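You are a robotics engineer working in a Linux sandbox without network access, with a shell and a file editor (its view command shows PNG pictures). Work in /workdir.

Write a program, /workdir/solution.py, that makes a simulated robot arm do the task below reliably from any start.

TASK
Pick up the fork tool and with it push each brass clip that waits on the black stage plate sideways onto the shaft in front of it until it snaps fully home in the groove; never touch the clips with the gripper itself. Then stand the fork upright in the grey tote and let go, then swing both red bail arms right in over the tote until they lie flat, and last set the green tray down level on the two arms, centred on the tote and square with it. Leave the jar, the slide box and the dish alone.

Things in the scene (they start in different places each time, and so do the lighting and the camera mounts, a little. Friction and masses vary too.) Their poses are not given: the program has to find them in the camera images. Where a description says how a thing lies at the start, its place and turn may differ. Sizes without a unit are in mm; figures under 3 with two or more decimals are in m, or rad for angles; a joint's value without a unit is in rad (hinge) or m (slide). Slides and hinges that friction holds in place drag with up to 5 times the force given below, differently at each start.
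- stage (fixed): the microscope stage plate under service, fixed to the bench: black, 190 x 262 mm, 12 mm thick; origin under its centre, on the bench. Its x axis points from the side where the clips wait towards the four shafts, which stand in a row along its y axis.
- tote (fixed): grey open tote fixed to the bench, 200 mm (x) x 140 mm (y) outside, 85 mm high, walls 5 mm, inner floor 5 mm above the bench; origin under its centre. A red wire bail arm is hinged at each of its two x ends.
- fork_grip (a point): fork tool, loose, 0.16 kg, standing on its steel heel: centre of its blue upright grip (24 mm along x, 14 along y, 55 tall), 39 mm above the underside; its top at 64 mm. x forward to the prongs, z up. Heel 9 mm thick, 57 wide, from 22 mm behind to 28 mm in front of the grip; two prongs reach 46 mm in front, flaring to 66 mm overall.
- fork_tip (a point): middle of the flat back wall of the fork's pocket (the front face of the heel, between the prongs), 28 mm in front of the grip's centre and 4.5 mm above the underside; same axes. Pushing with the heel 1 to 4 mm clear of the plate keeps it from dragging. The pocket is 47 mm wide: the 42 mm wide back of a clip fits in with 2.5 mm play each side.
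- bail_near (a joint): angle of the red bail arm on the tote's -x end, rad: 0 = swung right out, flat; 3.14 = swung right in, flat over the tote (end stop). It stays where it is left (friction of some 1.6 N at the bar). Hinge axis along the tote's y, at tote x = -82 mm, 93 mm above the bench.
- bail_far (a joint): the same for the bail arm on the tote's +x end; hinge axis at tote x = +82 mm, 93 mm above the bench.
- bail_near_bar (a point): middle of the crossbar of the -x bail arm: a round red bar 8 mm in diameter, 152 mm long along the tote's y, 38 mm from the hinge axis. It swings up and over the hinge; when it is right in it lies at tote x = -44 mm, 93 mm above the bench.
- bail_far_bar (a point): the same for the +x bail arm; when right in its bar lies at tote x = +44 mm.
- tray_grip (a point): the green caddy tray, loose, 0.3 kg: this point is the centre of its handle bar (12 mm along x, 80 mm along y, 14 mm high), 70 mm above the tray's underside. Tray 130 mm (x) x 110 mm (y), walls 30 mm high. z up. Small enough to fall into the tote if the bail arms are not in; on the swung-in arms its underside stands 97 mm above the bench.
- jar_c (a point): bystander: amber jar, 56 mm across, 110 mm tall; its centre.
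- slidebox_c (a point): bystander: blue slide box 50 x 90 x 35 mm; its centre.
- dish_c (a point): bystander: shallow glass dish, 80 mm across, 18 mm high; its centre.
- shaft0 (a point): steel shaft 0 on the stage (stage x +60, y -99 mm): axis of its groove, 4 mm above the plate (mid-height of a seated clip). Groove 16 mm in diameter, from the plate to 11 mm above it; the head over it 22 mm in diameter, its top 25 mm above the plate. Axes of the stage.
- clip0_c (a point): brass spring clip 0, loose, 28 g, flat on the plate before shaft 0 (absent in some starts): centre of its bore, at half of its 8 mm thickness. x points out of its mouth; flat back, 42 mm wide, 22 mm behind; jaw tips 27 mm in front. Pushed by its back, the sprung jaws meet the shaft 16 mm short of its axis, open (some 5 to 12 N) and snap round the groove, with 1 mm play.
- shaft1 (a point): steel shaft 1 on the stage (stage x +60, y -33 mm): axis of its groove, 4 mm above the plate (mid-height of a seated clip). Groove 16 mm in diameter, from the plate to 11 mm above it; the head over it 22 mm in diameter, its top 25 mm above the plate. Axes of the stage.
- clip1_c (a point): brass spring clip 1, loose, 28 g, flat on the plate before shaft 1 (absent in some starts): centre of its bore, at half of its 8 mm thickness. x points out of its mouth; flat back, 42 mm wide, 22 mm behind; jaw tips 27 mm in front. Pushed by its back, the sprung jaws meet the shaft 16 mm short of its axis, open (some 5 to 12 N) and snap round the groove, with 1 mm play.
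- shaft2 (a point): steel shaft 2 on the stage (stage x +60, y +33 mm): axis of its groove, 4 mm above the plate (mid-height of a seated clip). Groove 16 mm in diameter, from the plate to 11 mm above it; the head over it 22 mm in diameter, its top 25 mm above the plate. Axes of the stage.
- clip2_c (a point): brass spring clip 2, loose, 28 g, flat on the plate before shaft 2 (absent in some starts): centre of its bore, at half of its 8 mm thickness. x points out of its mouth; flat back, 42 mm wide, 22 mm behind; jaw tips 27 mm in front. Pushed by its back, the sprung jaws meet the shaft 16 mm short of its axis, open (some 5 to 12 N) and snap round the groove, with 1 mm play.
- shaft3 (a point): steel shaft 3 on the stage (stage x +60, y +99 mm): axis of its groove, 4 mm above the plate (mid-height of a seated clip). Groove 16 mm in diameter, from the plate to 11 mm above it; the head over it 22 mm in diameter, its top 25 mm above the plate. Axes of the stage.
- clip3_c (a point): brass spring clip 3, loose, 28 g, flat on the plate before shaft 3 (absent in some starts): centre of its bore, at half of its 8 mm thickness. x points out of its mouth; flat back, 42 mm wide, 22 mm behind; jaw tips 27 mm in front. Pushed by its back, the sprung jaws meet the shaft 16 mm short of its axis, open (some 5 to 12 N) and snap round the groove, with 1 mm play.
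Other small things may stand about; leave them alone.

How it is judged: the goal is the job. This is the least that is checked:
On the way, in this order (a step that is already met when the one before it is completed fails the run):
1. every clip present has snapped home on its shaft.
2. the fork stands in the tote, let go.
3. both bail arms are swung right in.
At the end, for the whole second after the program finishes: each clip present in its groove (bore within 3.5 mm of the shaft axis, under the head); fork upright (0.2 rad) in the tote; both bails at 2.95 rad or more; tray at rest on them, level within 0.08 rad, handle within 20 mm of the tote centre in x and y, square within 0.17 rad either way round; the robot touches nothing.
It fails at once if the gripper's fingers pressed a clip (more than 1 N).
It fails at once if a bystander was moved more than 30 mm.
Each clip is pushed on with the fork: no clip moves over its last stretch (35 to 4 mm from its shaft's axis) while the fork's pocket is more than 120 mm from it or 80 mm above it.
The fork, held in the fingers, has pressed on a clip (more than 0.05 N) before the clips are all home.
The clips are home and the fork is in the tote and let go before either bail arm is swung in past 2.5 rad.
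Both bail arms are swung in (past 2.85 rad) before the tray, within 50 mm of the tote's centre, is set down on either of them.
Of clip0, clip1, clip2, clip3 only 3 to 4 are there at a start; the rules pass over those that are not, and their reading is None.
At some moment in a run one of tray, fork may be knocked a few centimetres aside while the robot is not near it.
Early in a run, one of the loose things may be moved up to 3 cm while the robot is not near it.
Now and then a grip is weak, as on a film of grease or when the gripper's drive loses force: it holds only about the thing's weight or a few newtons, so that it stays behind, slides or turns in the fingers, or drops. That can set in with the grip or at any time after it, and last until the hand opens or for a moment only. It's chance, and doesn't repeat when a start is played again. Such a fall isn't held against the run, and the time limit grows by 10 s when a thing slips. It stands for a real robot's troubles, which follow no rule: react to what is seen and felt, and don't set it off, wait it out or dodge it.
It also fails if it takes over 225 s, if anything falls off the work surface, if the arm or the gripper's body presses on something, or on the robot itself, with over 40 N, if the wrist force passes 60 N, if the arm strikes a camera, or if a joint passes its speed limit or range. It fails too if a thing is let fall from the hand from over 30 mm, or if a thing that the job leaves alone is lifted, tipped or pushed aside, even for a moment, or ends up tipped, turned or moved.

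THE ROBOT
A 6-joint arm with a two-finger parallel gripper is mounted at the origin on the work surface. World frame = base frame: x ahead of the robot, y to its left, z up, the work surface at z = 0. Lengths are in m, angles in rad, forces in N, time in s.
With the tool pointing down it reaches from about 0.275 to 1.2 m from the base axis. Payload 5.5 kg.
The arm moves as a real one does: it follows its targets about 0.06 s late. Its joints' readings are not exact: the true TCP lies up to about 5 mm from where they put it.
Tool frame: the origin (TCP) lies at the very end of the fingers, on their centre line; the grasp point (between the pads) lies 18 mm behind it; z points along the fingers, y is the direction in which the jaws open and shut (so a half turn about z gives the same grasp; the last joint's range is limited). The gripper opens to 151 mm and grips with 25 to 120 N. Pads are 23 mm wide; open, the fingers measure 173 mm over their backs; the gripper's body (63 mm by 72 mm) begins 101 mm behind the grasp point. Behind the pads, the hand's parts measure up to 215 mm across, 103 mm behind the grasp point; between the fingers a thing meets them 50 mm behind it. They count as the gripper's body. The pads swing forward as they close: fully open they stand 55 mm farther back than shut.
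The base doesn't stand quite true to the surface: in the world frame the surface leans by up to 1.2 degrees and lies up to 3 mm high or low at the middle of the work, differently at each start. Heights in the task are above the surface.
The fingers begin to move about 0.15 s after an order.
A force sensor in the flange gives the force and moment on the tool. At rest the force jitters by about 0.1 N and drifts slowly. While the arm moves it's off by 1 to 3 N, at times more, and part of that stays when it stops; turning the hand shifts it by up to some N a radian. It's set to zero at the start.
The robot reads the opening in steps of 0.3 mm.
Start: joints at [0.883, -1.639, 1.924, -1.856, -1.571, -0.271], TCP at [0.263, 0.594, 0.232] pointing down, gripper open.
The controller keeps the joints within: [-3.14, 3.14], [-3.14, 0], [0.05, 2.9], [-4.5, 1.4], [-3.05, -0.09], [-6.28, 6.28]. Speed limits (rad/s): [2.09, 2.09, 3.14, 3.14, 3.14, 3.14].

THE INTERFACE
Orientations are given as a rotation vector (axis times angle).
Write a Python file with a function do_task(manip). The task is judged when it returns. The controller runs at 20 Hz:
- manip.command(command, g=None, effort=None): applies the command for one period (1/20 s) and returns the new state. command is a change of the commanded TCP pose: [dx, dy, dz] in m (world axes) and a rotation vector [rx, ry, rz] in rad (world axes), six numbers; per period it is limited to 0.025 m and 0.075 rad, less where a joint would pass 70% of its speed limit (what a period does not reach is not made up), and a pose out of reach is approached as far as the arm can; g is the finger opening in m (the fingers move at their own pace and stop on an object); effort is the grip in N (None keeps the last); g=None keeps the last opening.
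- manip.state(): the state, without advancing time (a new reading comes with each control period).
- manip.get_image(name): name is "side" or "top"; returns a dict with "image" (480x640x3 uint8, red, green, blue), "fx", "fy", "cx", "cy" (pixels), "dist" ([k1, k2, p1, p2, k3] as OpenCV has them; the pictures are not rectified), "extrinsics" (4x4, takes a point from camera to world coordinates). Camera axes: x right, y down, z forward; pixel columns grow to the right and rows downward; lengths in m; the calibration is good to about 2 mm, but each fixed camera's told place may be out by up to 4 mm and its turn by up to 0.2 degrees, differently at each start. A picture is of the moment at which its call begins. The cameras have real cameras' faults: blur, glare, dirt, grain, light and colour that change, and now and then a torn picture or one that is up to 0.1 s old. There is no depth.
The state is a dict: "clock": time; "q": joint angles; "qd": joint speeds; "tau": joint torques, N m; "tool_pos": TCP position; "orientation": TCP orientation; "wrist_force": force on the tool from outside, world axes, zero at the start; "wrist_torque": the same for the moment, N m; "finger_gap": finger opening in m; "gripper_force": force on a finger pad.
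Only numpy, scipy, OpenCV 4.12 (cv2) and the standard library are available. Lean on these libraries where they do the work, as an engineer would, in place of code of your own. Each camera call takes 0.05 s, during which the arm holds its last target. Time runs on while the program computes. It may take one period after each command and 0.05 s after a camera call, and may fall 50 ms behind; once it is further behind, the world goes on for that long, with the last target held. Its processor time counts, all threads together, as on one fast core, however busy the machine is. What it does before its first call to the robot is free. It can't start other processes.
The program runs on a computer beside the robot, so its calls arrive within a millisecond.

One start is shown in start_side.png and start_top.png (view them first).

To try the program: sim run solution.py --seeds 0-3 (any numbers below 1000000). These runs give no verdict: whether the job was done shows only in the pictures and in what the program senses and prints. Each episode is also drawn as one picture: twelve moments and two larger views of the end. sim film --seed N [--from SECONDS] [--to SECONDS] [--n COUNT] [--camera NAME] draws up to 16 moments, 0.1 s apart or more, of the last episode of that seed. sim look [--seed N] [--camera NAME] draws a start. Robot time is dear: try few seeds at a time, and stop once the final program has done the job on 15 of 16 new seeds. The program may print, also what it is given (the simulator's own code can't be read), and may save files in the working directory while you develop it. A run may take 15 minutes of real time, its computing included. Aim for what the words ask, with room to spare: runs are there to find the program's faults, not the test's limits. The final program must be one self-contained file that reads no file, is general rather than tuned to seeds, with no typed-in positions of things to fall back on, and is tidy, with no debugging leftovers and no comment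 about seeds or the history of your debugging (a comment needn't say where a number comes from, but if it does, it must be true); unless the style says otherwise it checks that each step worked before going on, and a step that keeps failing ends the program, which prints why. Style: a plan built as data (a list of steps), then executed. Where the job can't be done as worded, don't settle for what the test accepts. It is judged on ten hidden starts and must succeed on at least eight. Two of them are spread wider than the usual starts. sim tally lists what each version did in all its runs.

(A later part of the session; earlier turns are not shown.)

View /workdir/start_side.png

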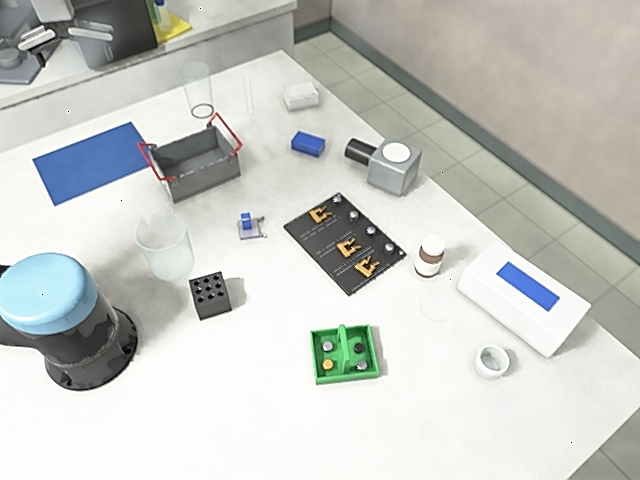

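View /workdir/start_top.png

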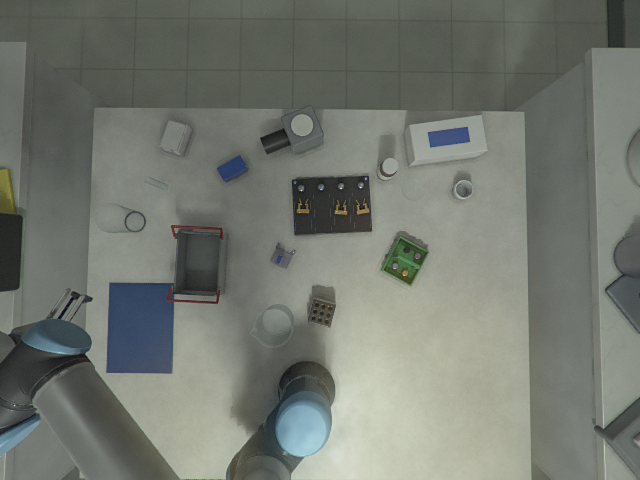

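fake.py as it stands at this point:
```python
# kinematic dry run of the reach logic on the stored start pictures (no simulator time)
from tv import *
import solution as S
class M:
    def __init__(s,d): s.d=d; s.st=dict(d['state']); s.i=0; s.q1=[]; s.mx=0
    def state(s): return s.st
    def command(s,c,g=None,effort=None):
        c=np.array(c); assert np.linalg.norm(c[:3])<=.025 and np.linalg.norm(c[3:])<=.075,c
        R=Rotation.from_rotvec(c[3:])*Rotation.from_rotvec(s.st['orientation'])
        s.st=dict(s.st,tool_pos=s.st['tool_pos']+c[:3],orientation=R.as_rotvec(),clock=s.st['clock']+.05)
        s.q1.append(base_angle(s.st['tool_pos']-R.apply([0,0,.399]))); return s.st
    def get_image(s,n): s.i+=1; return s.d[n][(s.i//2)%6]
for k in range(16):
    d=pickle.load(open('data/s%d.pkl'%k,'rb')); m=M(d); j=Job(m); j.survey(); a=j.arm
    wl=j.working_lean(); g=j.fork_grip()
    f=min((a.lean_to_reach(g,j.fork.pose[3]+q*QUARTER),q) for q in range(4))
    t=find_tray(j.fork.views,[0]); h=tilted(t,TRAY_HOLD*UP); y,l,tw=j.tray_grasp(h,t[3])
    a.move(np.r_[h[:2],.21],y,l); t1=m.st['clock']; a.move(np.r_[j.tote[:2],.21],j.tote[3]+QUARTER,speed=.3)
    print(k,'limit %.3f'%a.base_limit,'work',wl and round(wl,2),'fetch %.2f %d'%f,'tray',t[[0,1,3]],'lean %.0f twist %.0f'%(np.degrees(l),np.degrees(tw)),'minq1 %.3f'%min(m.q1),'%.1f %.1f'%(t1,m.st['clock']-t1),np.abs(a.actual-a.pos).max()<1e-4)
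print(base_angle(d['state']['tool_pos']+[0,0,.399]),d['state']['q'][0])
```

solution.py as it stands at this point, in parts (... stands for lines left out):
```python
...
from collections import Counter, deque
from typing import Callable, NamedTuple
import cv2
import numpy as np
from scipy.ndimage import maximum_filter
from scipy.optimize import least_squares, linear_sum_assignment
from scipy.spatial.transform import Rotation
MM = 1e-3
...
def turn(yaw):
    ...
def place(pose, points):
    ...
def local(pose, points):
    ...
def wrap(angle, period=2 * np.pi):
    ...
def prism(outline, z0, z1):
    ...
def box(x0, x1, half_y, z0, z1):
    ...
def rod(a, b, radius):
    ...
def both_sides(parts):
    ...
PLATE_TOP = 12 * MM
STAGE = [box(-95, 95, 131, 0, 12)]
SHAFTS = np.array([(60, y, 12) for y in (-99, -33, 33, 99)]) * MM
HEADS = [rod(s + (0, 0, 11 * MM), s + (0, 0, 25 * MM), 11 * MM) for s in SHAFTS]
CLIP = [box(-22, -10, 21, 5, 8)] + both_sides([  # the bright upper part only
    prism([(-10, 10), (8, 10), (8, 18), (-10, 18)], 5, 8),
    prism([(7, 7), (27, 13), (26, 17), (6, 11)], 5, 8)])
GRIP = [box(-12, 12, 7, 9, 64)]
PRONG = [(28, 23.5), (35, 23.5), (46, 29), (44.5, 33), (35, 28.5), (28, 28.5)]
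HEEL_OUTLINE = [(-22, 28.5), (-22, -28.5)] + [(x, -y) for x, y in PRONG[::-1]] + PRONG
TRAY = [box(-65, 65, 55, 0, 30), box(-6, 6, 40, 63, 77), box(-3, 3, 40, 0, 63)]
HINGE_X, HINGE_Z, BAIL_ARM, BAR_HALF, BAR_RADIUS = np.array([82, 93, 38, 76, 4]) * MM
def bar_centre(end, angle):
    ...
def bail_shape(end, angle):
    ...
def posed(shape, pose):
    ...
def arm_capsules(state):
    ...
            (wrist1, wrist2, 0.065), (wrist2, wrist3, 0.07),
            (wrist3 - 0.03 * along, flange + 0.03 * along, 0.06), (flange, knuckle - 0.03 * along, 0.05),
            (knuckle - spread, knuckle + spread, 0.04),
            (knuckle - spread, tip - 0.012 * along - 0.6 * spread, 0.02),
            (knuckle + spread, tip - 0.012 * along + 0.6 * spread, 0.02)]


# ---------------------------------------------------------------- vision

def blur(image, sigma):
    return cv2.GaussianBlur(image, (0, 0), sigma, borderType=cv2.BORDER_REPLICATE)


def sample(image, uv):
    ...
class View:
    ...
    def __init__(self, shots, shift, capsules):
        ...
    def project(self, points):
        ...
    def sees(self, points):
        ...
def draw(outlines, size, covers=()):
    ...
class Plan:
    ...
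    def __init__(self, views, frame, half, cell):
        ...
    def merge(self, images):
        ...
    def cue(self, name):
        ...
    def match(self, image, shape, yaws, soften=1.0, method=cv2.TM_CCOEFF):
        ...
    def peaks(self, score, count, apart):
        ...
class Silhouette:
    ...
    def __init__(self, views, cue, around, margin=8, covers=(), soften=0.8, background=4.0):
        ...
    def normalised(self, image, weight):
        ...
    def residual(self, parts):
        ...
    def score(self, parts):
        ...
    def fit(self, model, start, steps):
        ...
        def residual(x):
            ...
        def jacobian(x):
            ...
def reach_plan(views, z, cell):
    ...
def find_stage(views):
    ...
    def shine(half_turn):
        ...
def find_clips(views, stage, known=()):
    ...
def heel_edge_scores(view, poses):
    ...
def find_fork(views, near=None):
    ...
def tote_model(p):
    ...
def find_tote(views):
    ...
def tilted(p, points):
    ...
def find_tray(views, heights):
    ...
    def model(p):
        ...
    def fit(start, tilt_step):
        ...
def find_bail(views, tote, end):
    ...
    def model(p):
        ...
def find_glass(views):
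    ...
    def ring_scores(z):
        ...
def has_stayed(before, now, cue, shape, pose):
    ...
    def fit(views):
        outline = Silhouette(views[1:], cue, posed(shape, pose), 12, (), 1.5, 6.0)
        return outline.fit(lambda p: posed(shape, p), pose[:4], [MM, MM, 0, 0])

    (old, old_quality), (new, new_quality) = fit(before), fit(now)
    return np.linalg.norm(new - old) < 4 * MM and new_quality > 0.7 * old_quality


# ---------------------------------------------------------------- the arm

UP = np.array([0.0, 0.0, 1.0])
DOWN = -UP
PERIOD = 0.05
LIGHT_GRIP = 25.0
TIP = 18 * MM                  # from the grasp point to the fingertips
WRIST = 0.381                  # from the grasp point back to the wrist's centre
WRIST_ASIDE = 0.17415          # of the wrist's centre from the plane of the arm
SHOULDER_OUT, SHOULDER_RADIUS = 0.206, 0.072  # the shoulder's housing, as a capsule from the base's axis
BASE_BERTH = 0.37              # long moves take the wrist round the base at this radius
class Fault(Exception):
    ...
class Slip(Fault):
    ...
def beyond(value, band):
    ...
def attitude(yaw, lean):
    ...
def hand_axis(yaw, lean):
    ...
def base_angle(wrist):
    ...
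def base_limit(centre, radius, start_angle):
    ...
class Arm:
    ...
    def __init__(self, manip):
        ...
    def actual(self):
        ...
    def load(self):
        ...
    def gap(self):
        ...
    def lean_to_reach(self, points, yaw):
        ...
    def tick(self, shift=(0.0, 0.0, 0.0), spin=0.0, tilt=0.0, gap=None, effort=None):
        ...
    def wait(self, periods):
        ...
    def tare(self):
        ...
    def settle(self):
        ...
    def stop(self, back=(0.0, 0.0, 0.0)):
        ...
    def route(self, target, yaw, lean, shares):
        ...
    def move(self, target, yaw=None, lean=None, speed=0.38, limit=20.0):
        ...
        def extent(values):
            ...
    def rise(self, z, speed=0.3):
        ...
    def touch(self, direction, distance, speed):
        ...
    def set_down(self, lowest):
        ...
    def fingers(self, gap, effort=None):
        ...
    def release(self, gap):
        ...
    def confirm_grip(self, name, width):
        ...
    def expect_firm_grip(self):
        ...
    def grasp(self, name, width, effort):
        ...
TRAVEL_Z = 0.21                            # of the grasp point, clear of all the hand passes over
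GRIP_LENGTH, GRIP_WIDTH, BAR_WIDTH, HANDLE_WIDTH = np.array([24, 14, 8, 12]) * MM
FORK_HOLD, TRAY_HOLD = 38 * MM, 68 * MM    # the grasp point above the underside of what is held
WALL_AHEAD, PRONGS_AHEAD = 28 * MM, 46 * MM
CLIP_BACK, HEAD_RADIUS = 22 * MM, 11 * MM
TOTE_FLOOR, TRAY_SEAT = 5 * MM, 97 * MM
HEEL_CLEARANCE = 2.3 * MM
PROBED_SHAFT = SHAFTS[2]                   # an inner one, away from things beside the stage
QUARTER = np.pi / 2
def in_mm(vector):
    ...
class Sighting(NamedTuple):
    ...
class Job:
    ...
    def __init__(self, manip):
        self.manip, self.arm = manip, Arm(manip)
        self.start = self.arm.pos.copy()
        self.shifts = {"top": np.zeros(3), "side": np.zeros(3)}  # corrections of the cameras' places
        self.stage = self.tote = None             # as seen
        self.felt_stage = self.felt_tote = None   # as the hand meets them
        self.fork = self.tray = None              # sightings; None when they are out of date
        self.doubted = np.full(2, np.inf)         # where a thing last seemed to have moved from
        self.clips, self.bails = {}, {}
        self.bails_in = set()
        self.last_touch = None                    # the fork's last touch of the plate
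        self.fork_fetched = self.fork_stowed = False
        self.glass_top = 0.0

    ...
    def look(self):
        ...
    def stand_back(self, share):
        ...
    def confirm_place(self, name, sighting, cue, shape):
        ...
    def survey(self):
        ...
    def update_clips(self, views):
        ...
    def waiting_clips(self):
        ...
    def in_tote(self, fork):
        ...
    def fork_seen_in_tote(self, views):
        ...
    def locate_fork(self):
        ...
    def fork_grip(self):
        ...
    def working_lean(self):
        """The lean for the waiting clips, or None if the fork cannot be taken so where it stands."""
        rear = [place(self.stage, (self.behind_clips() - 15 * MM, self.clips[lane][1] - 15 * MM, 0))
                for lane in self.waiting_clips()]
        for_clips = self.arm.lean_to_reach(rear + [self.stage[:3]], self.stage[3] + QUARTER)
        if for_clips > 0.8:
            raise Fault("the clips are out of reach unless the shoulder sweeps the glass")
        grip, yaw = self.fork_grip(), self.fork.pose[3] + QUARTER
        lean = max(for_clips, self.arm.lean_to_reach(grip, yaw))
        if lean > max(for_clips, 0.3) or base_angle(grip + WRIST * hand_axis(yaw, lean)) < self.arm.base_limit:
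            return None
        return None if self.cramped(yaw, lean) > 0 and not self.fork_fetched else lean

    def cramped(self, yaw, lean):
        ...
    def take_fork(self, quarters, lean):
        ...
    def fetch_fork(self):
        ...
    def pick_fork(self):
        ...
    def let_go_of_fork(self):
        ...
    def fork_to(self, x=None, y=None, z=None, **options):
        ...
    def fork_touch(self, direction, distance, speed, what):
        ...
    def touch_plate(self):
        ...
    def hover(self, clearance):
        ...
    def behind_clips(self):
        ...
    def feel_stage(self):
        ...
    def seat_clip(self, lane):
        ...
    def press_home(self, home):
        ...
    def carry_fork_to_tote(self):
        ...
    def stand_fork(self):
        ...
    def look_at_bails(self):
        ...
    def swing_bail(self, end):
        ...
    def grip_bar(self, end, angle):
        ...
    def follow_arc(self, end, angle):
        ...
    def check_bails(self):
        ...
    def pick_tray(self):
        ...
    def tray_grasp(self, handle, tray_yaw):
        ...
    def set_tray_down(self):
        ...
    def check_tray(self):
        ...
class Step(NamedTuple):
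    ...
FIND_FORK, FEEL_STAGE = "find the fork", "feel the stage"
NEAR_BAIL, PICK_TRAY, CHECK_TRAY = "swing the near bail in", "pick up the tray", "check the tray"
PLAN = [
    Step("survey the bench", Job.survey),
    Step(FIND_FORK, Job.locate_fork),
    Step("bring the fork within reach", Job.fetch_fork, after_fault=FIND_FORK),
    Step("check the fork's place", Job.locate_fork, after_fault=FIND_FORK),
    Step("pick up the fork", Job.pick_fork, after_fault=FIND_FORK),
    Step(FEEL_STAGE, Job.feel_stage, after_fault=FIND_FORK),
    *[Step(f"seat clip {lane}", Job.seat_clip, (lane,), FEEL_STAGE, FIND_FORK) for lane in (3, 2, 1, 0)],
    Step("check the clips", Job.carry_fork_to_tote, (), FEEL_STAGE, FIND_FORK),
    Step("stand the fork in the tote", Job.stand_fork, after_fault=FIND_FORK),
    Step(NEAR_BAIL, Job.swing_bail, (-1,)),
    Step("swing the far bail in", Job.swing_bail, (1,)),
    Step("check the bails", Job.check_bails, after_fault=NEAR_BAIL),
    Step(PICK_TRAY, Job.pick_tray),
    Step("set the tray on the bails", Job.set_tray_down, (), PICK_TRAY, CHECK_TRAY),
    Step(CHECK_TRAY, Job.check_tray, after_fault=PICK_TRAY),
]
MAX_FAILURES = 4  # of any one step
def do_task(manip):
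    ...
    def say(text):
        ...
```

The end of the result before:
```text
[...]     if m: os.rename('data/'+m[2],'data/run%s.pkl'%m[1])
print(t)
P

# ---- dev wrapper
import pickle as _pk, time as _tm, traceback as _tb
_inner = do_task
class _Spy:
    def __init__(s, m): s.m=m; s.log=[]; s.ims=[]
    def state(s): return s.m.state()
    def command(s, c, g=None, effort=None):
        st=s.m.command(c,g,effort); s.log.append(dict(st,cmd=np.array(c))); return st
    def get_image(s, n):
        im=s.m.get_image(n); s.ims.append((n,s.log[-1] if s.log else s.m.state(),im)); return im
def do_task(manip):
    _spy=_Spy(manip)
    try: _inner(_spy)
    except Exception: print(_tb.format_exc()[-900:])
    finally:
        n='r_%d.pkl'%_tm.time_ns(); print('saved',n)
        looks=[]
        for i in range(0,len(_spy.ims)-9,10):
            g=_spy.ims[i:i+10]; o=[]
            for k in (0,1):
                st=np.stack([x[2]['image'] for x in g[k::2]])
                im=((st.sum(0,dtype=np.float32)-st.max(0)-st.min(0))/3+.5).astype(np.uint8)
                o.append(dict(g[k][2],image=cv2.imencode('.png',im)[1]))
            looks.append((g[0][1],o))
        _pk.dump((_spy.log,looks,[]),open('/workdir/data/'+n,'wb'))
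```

```bash
cd /workdir && sed -n 868,890p solution.py; sed -n 1195,1260p solution.py; awk 'length>110{print FILENAME": "FNR}' solution.py; grep -n "Plan\b\|reach_plan\|plan\b" solution.py | wc -l; grep -n "Plan\|reach_plan" *.py | grep -v "^solution\|^dev\|^i[0-9]" | head
```

```text
        arm.rise(arm.pos[2] + 52 * MM, speed=0.12)
        arm.wait(3)
        arm.expect_firm_grip()

    def fetch_fork(self):
        """Stand the fork behind the stage if it cannot be taken for work where it is."""
        if self.fork_stowed or self.working_lean() is not None:
            return None
        arm = self.arm
        options = []
        for quarters in (0, 1):
            yaw = self.fork.pose[3] + quarters * QUARTER
            lean = arm.lean_to_reach(self.fork_grip(), yaw)
            if lean < 1.05:
                options.append((self.cramped(yaw, lean), lean, quarters))
        if not options:
            raise Fault("the fork is out of reach unless the shoulder sweeps the glass")
        _, lean, quarters = min(options)
        yaw = self.stage[3] + quarters * QUARTER
        spots = [place(self.stage, (-0.153, y, FORK_HOLD)) for y in np.arange(-0.03, 0.2, 0.01)]
        spot = next((spot for spot in spots if arm.lean_to_reach(spot, yaw) <= lean), spots[-1])
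        self.take_fork(quarters, lean)
        arm.move(np.r_[spot[:2], arm.pos[2]], yaw, speed=0.2)


# ---------------------------------------------------------------- the plan

class Step(NamedTuple):
    name: str
    action: Callable
    args: tuple = ()
    after_fault: str = ""  # the step to resume at; by default this one
    after_slip: str = ""   # the same after a Slip; by default as after any fault


FIND_FORK, FEEL_STAGE = "find the fork", "feel the stage"
NEAR_BAIL, PICK_TRAY, CHECK_TRAY = "swing the near bail in", "pick up the tray", "check the tray"
PLAN = [
    Step("survey the bench", Job.survey),
    Step(FIND_FORK, Job.locate_fork),
    Step("bring the fork within reach", Job.fetch_fork, after_fault=FIND_FORK),
    Step("check the fork's place", Job.locate_fork, after_fault=FIND_FORK),
    Step("pick up the fork", Job.pick_fork, after_fault=FIND_FORK),
    Step(FEEL_STAGE, Job.feel_stage, after_fault=FIND_FORK),
    *[Step(f"seat clip {lane}", Job.seat_clip, (lane,), FEEL_STAGE, FIND_FORK) for lane in (3, 2, 1, 0)],
    Step("check the clips", Job.carry_fork_to_tote, (), FEEL_STAGE, FIND_FORK),
    Step("stand the fork in the tote", Job.stand_fork, after_fault=FIND_FORK),
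    Step(NEAR_BAIL, Job.swing_bail, (-1,)),
    Step("swing the far bail in", Job.swing_bail, (1,)),
    Step("check the bails", Job.check_bails, after_fault=NEAR_BAIL),
    Step(PICK_TRAY, Job.pick_tray),
    Step("set the tray on the bails", Job.set_tray_down, (), PICK_TRAY, CHECK_TRAY),
    Step(CHECK_TRAY, Job.check_tray, after_fault=PICK_TRAY),
]
MAX_FAILURES = 4  # of any one step


def do_task(manip):
    job, failures, index = Job(manip), Counter(), 0
    names = [step.name for step in PLAN]

    def say(text):
        print(f"{job.arm.state['clock']:6.1f} s  {text}")

    while index < len(PLAN):
        step = PLAN[index]
        try:
            outcome = step.action(job, *step.args)
        except Fault as fault:
            failures[step.name] += 1
            if failures[step.name] >= MAX_FAILURES:
                say(f"giving up: '{step.name}' failed {MAX_FAILURES} times, at last because {fault}")
                return
            resume = isinstance(fault, Slip) and step.after_slip or step.after_fault or step.name
            say(f"{step.name} FAILED: {fault}; resuming at '{resume}'")
            index = names.index(resume)
        else:
            if outcome:
                say(f"{step.name}: {outcome}")
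            index += 1
    say("the job is done")
solution.py: 844
31
v1.py:183:class Plan:
v1.py:275:def reach_plan(views, z, cell):
v1.py:277:    return Plan(views, np.array([0.55, 0.0, z, 0.0]), (0.40, 0.68), cell)
v1.py:282:    plan = reach_plan(views, PLATE_TOP, 6 * MM)
v1.py:309:    plan = Plan(views, stage + (0, 0, 19 * MM, 0), (0.11, 0.145), 2 * MM)
v1.py:350:    plan = (reach_plan(views, 45 * MM, 4 * MM) if near is None else
v1.py:351:            Plan(views, near + (0, 0, 45 * MM, 0), (0.08, 0.08), 2 * MM))
v1.py:382:    plan = reach_plan(views, bar_centre(1, guess[4])[2], 6 * MM)
v1.py:410:        plan = reach_plan(views, z + 20 * MM, 6 * MM)
v2.py:183:class Plan:
```

```bash
cd /workdir && cp solution.py v_before_tidy.py && python3 - <<'P'
import re
s=open('solution.py').read()
a=s.index('# ---------------------------------------------------------------- vision')
b=s.index('# ---------------------------------------------------------------- the arm')
v=s[a:b]
v=v.replace('reach_plan','reach_grid')
v=re.sub(r'\bPlan\b','Grid',v); v=re.sub(r'\bplan\b','grid',v)
s=s[:a]+v+s[b:]
s=s.replace("""        if lean > max(for_clips, 0.3) or base_angle(grip + WRIST * hand_axis(yaw, lean)) < self.arm.base_limit:
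            return None
""","""        if lean > max(for_clips, 0.3):
            return None
        if base_angle(grip + WRIST * hand_axis(yaw, lean)) < self.arm.base_limit:
            return None
""")
s=s.replace("""        self.glass_top = 0.0
""","""        self.glass_top = 0.0                      # the tray is carried above this height
""")
open('solution.py','w').write(s)
P
diff v_before_tidy.py solution.py | head -150; python3 -m pyflakes solution.py 2>&1 | head; OMP_NUM_THREADS=1 python3 fake.py 2>&1 | tail -40
```

```text
186c186
< class Plan:
---
> class Grid:
278c278
< def reach_plan(views, z, cell):
---
> def reach_grid(views, z, cell):
280c280
<     return Plan(views, np.array([0.55, 0.0, z, 0.0]), (0.40, 0.68), cell)
---
>     return Grid(views, np.array([0.55, 0.0, z, 0.0]), (0.40, 0.68), cell)
285,286c285,286
<     plan = reach_plan(views, PLATE_TOP, 6 * MM)
<     score, yaw = plan.match(plan.cue("dark"), STAGE, np.radians(np.arange(-90, 90, 5)),
---
>     grid = reach_grid(views, PLATE_TOP, 6 * MM)
>     score, yaw = grid.match(grid.cue("dark"), STAGE, np.radians(np.arange(-90, 90, 5)),
288c288
<     brass = plan.cue("brass")
---
>     brass = grid.cue("brass")
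291c291
<     guess = np.r_[plan.points[index][:2], 0.0, yaw[index]]
---
>     guess = np.r_[grid.points[index][:2], 0.0, yaw[index]]
312,314c312,314
<     plan = Plan(views, stage + (0, 0, 19 * MM, 0), (0.11, 0.145), 2 * MM)
<     brass = plan.cue("brass")
<     score, yaw = plan.match(brass - blur(brass, 15), CLIP, np.arange(-0.9, 0.91, 0.15))
---
>     grid = Grid(views, stage + (0, 0, 19 * MM, 0), (0.11, 0.145), 2 * MM)
>     brass = grid.cue("brass")
>     score, yaw = grid.match(brass - blur(brass, 15), CLIP, np.arange(-0.9, 0.91, 0.15))
316,317c316,317
<     for index in plan.peaks(score, len(SHAFTS), 35 * MM):
<         guess = np.r_[plan.points[index][:2], stage[2] + PLATE_TOP, yaw[index]]
---
>     for index in grid.peaks(score, len(SHAFTS), 35 * MM):
>         guess = np.r_[grid.points[index][:2], stage[2] + PLATE_TOP, yaw[index]]
353,354c353,354
<     plan = (reach_plan(views, 45 * MM, 4 * MM) if near is None else
<             Plan(views, near + (0, 0, 45 * MM, 0), (0.08, 0.08), 2 * MM))
---
>     grid = (reach_grid(views, 45 * MM, 4 * MM) if near is None else
>             Grid(views, near + (0, 0, 45 * MM, 0), (0.08, 0.08), 2 * MM))
357c357
<     small_blue = plan.merge([np.sqrt(np.maximum(b - cv2.dilate(b, ring), 0)) for b in blues])
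---
>     small_blue = grid.merge([np.sqrt(np.maximum(b - cv2.dilate(b, ring), 0)) for b in blues])
359,360c359,360
<     for index in plan.peaks(small_blue, 3 if near is None else 1, 0.04):
<         guess = np.r_[plan.points[index] - (0, 0, 45 * MM), 0.0]
---
>     for index in grid.peaks(small_blue, 3 if near is None else 1, 0.04):
>         guess = np.r_[grid.points[index] - (0, 0, 45 * MM), 0.0]
385,387c385,387
<     plan = reach_plan(views, bar_centre(1, guess[4])[2], 6 * MM)
<     red = plan.merge([cv2.morphologyEx(v.cues["red"], cv2.MORPH_TOPHAT, np.ones((7, 7))) for v in views])
<     score, yaw = plan.match(red, tote_model(guess), np.radians(np.arange(-90, 90, 6)), 1.3)
---
>     grid = reach_grid(views, bar_centre(1, guess[4])[2], 6 * MM)
>     red = grid.merge([cv2.morphologyEx(v.cues["red"], cv2.MORPH_TOPHAT, np.ones((7, 7))) for v in views])
>     score, yaw = grid.match(red, tote_model(guess), np.radians(np.arange(-90, 90, 6)), 1.3)
389c389
<     guess[:4] = *plan.points[index][:2], 0.0, yaw[index]
---
>     guess[:4] = *grid.points[index][:2], 0.0, yaw[index]
413,414c413,414
<         plan = reach_plan(views, z + 20 * MM, 6 * MM)
<         score, yaw = plan.match(plan.cue("green"), TRAY, np.radians(np.arange(-90, 90, 10)))
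---
>         grid = reach_grid(views, z + 20 * MM, 6 * MM)
>         score, yaw = grid.match(grid.cue("green"), TRAY, np.radians(np.arange(-90, 90, 10)))
416c416
<         fits += [fit(np.r_[plan.points[index][:2], z, yaw[index] + quarter, 0, 0], 0.0)
---
>         fits += [fit(np.r_[grid.points[index][:2], z, yaw[index] + quarter, 0, 0], 0.0)
450,452c450,452
<         """The plan at height z and its scores, by camera, radius, row and column."""
<         plan, scores = Plan(views, np.array([0.2, 0.1, z, 0.0]), (0.17, 0.2), cell), []
<         for image, usable, uv in zip(logs, faint, plan.pixels):
---
>         """The grid at height z and its scores, by camera, radius, row and column."""
>         grid, scores = Grid(views, np.array([0.2, 0.1, z, 0.0]), (0.17, 0.2), cell), []
>         for image, usable, uv in zip(logs, faint, grid.pixels):
459c459
<         return plan, np.maximum(scores, 0)
---
>         return grid, np.maximum(scores, 0)
464c464
<         plan, rims = ring_scores(z)
---
>         grid, rims = ring_scores(z)
468c468
<             best, glass = score.max(), (plan.points[tuple(index)], radii[size])
---
>             best, glass = score.max(), (grid.points[tuple(index)], radii[size])
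741c741
<         self.glass_top = 0.0
---
>         self.glass_top = 0.0                      # the tray is carried above this height
844c844,846
<         if lean > max(for_clips, 0.3) or base_angle(grip + WRIST * hand_axis(yaw, lean)) < self.arm.base_limit:
---
>         if lean > max(for_clips, 0.3):
>             return None
>         if base_angle(grip + WRIST * hand_axis(yaw, lean)) < self.arm.base_limit:
0 limit -3.142 work 0.0 fetch 0.00 0 tray [ 0.404 -0.4   -0.384] lean 0 twist 0 minq1 -1.092 4.7 3.2 True
1 limit -0.572 work None fetch 0.00 0 tray [ 0.518 -0.391  0.495] lean 52 twist -21 minq1 -0.557 4.6 3.4 True
2 limit -0.602 work 0.31 fetch 0.00 0 tray [ 0.503 -0.417 -0.35 ] lean 40 twist -3 minq1 -0.590 4.6 4.2 True
3 limit -0.592 work 0.0 fetch 0.00 0 tray [ 0.512 -0.253 -0.047] lean 19 twist 0 minq1 -0.577 4.0 3.1 True
4 limit -0.587 work 0.26 fetch 0.26 1 tray [ 0.505 -0.428  0.411] lean 57 twist -21 minq1 -0.571 4.7 4.4 True
5 limit -0.582 work 0.14 fetch 0.00 0 tray [ 0.434 -0.38  -0.04 ] lean 47 twist -9 minq1 -0.570 4.4 4.0 True
6 limit -0.592 work 0.0 fetch 0.00 0 tray [ 0.394 -0.319  0.229] lean 46 twist -12 minq1 -0.577 4.1 3.5 True
7 limit -0.577 work None fetch 0.54 1 tray [ 0.402 -0.408 -0.439] lean 53 twist -3 minq1 -0.566 4.7 3.3 True
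8 limit -0.637 work 0.26 fetch 0.26 1 tray [ 0.467 -0.353 -0.346] lean 31 twist 0 minq1 -0.623 4.3 3.6 True
9 limit -0.602 work 0.0 fetch 0.00 0 tray [ 0.483 -0.255 -0.199] lean 19 twist -3 minq1 -0.591 3.9 3.2 True
10 limit -0.602 work 0.03 fetch 0.00 0 tray [ 0.494 -0.263 -0.205] lean 19 twist -3 minq1 -0.592 3.9 2.9 True
11 limit -0.612 work 0.14 fetch 0.00 0 tray [ 0.507 -0.381 -0.631] lean 32 twist 0 minq1 -0.601 4.6 3.5 True
12 limit -0.602 work 0.21 fetch 0.00 0 tray [ 0.513 -0.404 -0.063] lean 39 twist -9 minq1 -0.592 4.5 3.6 True
13 limit -0.602 work 0.0 fetch 0.00 0 tray [ 0.543 -0.269 -0.351] lean 15 twist 0 minq1 -0.590 4.0 2.8 True
14 limit -0.567 work 0.1 fetch 0.09 1 tray [ 0.501 -0.283  0.413] lean 35 twist -9 minq1 -0.557 4.1 3.0 True
15 limit -0.582 work 0.12 fetch 0.00 0 tray [ 0.451 -0.32  -0.283] lean 33 twist 0 minq1 -0.571 4.1 3.2 True
0.8827558486273259 0.8829987998708406
```

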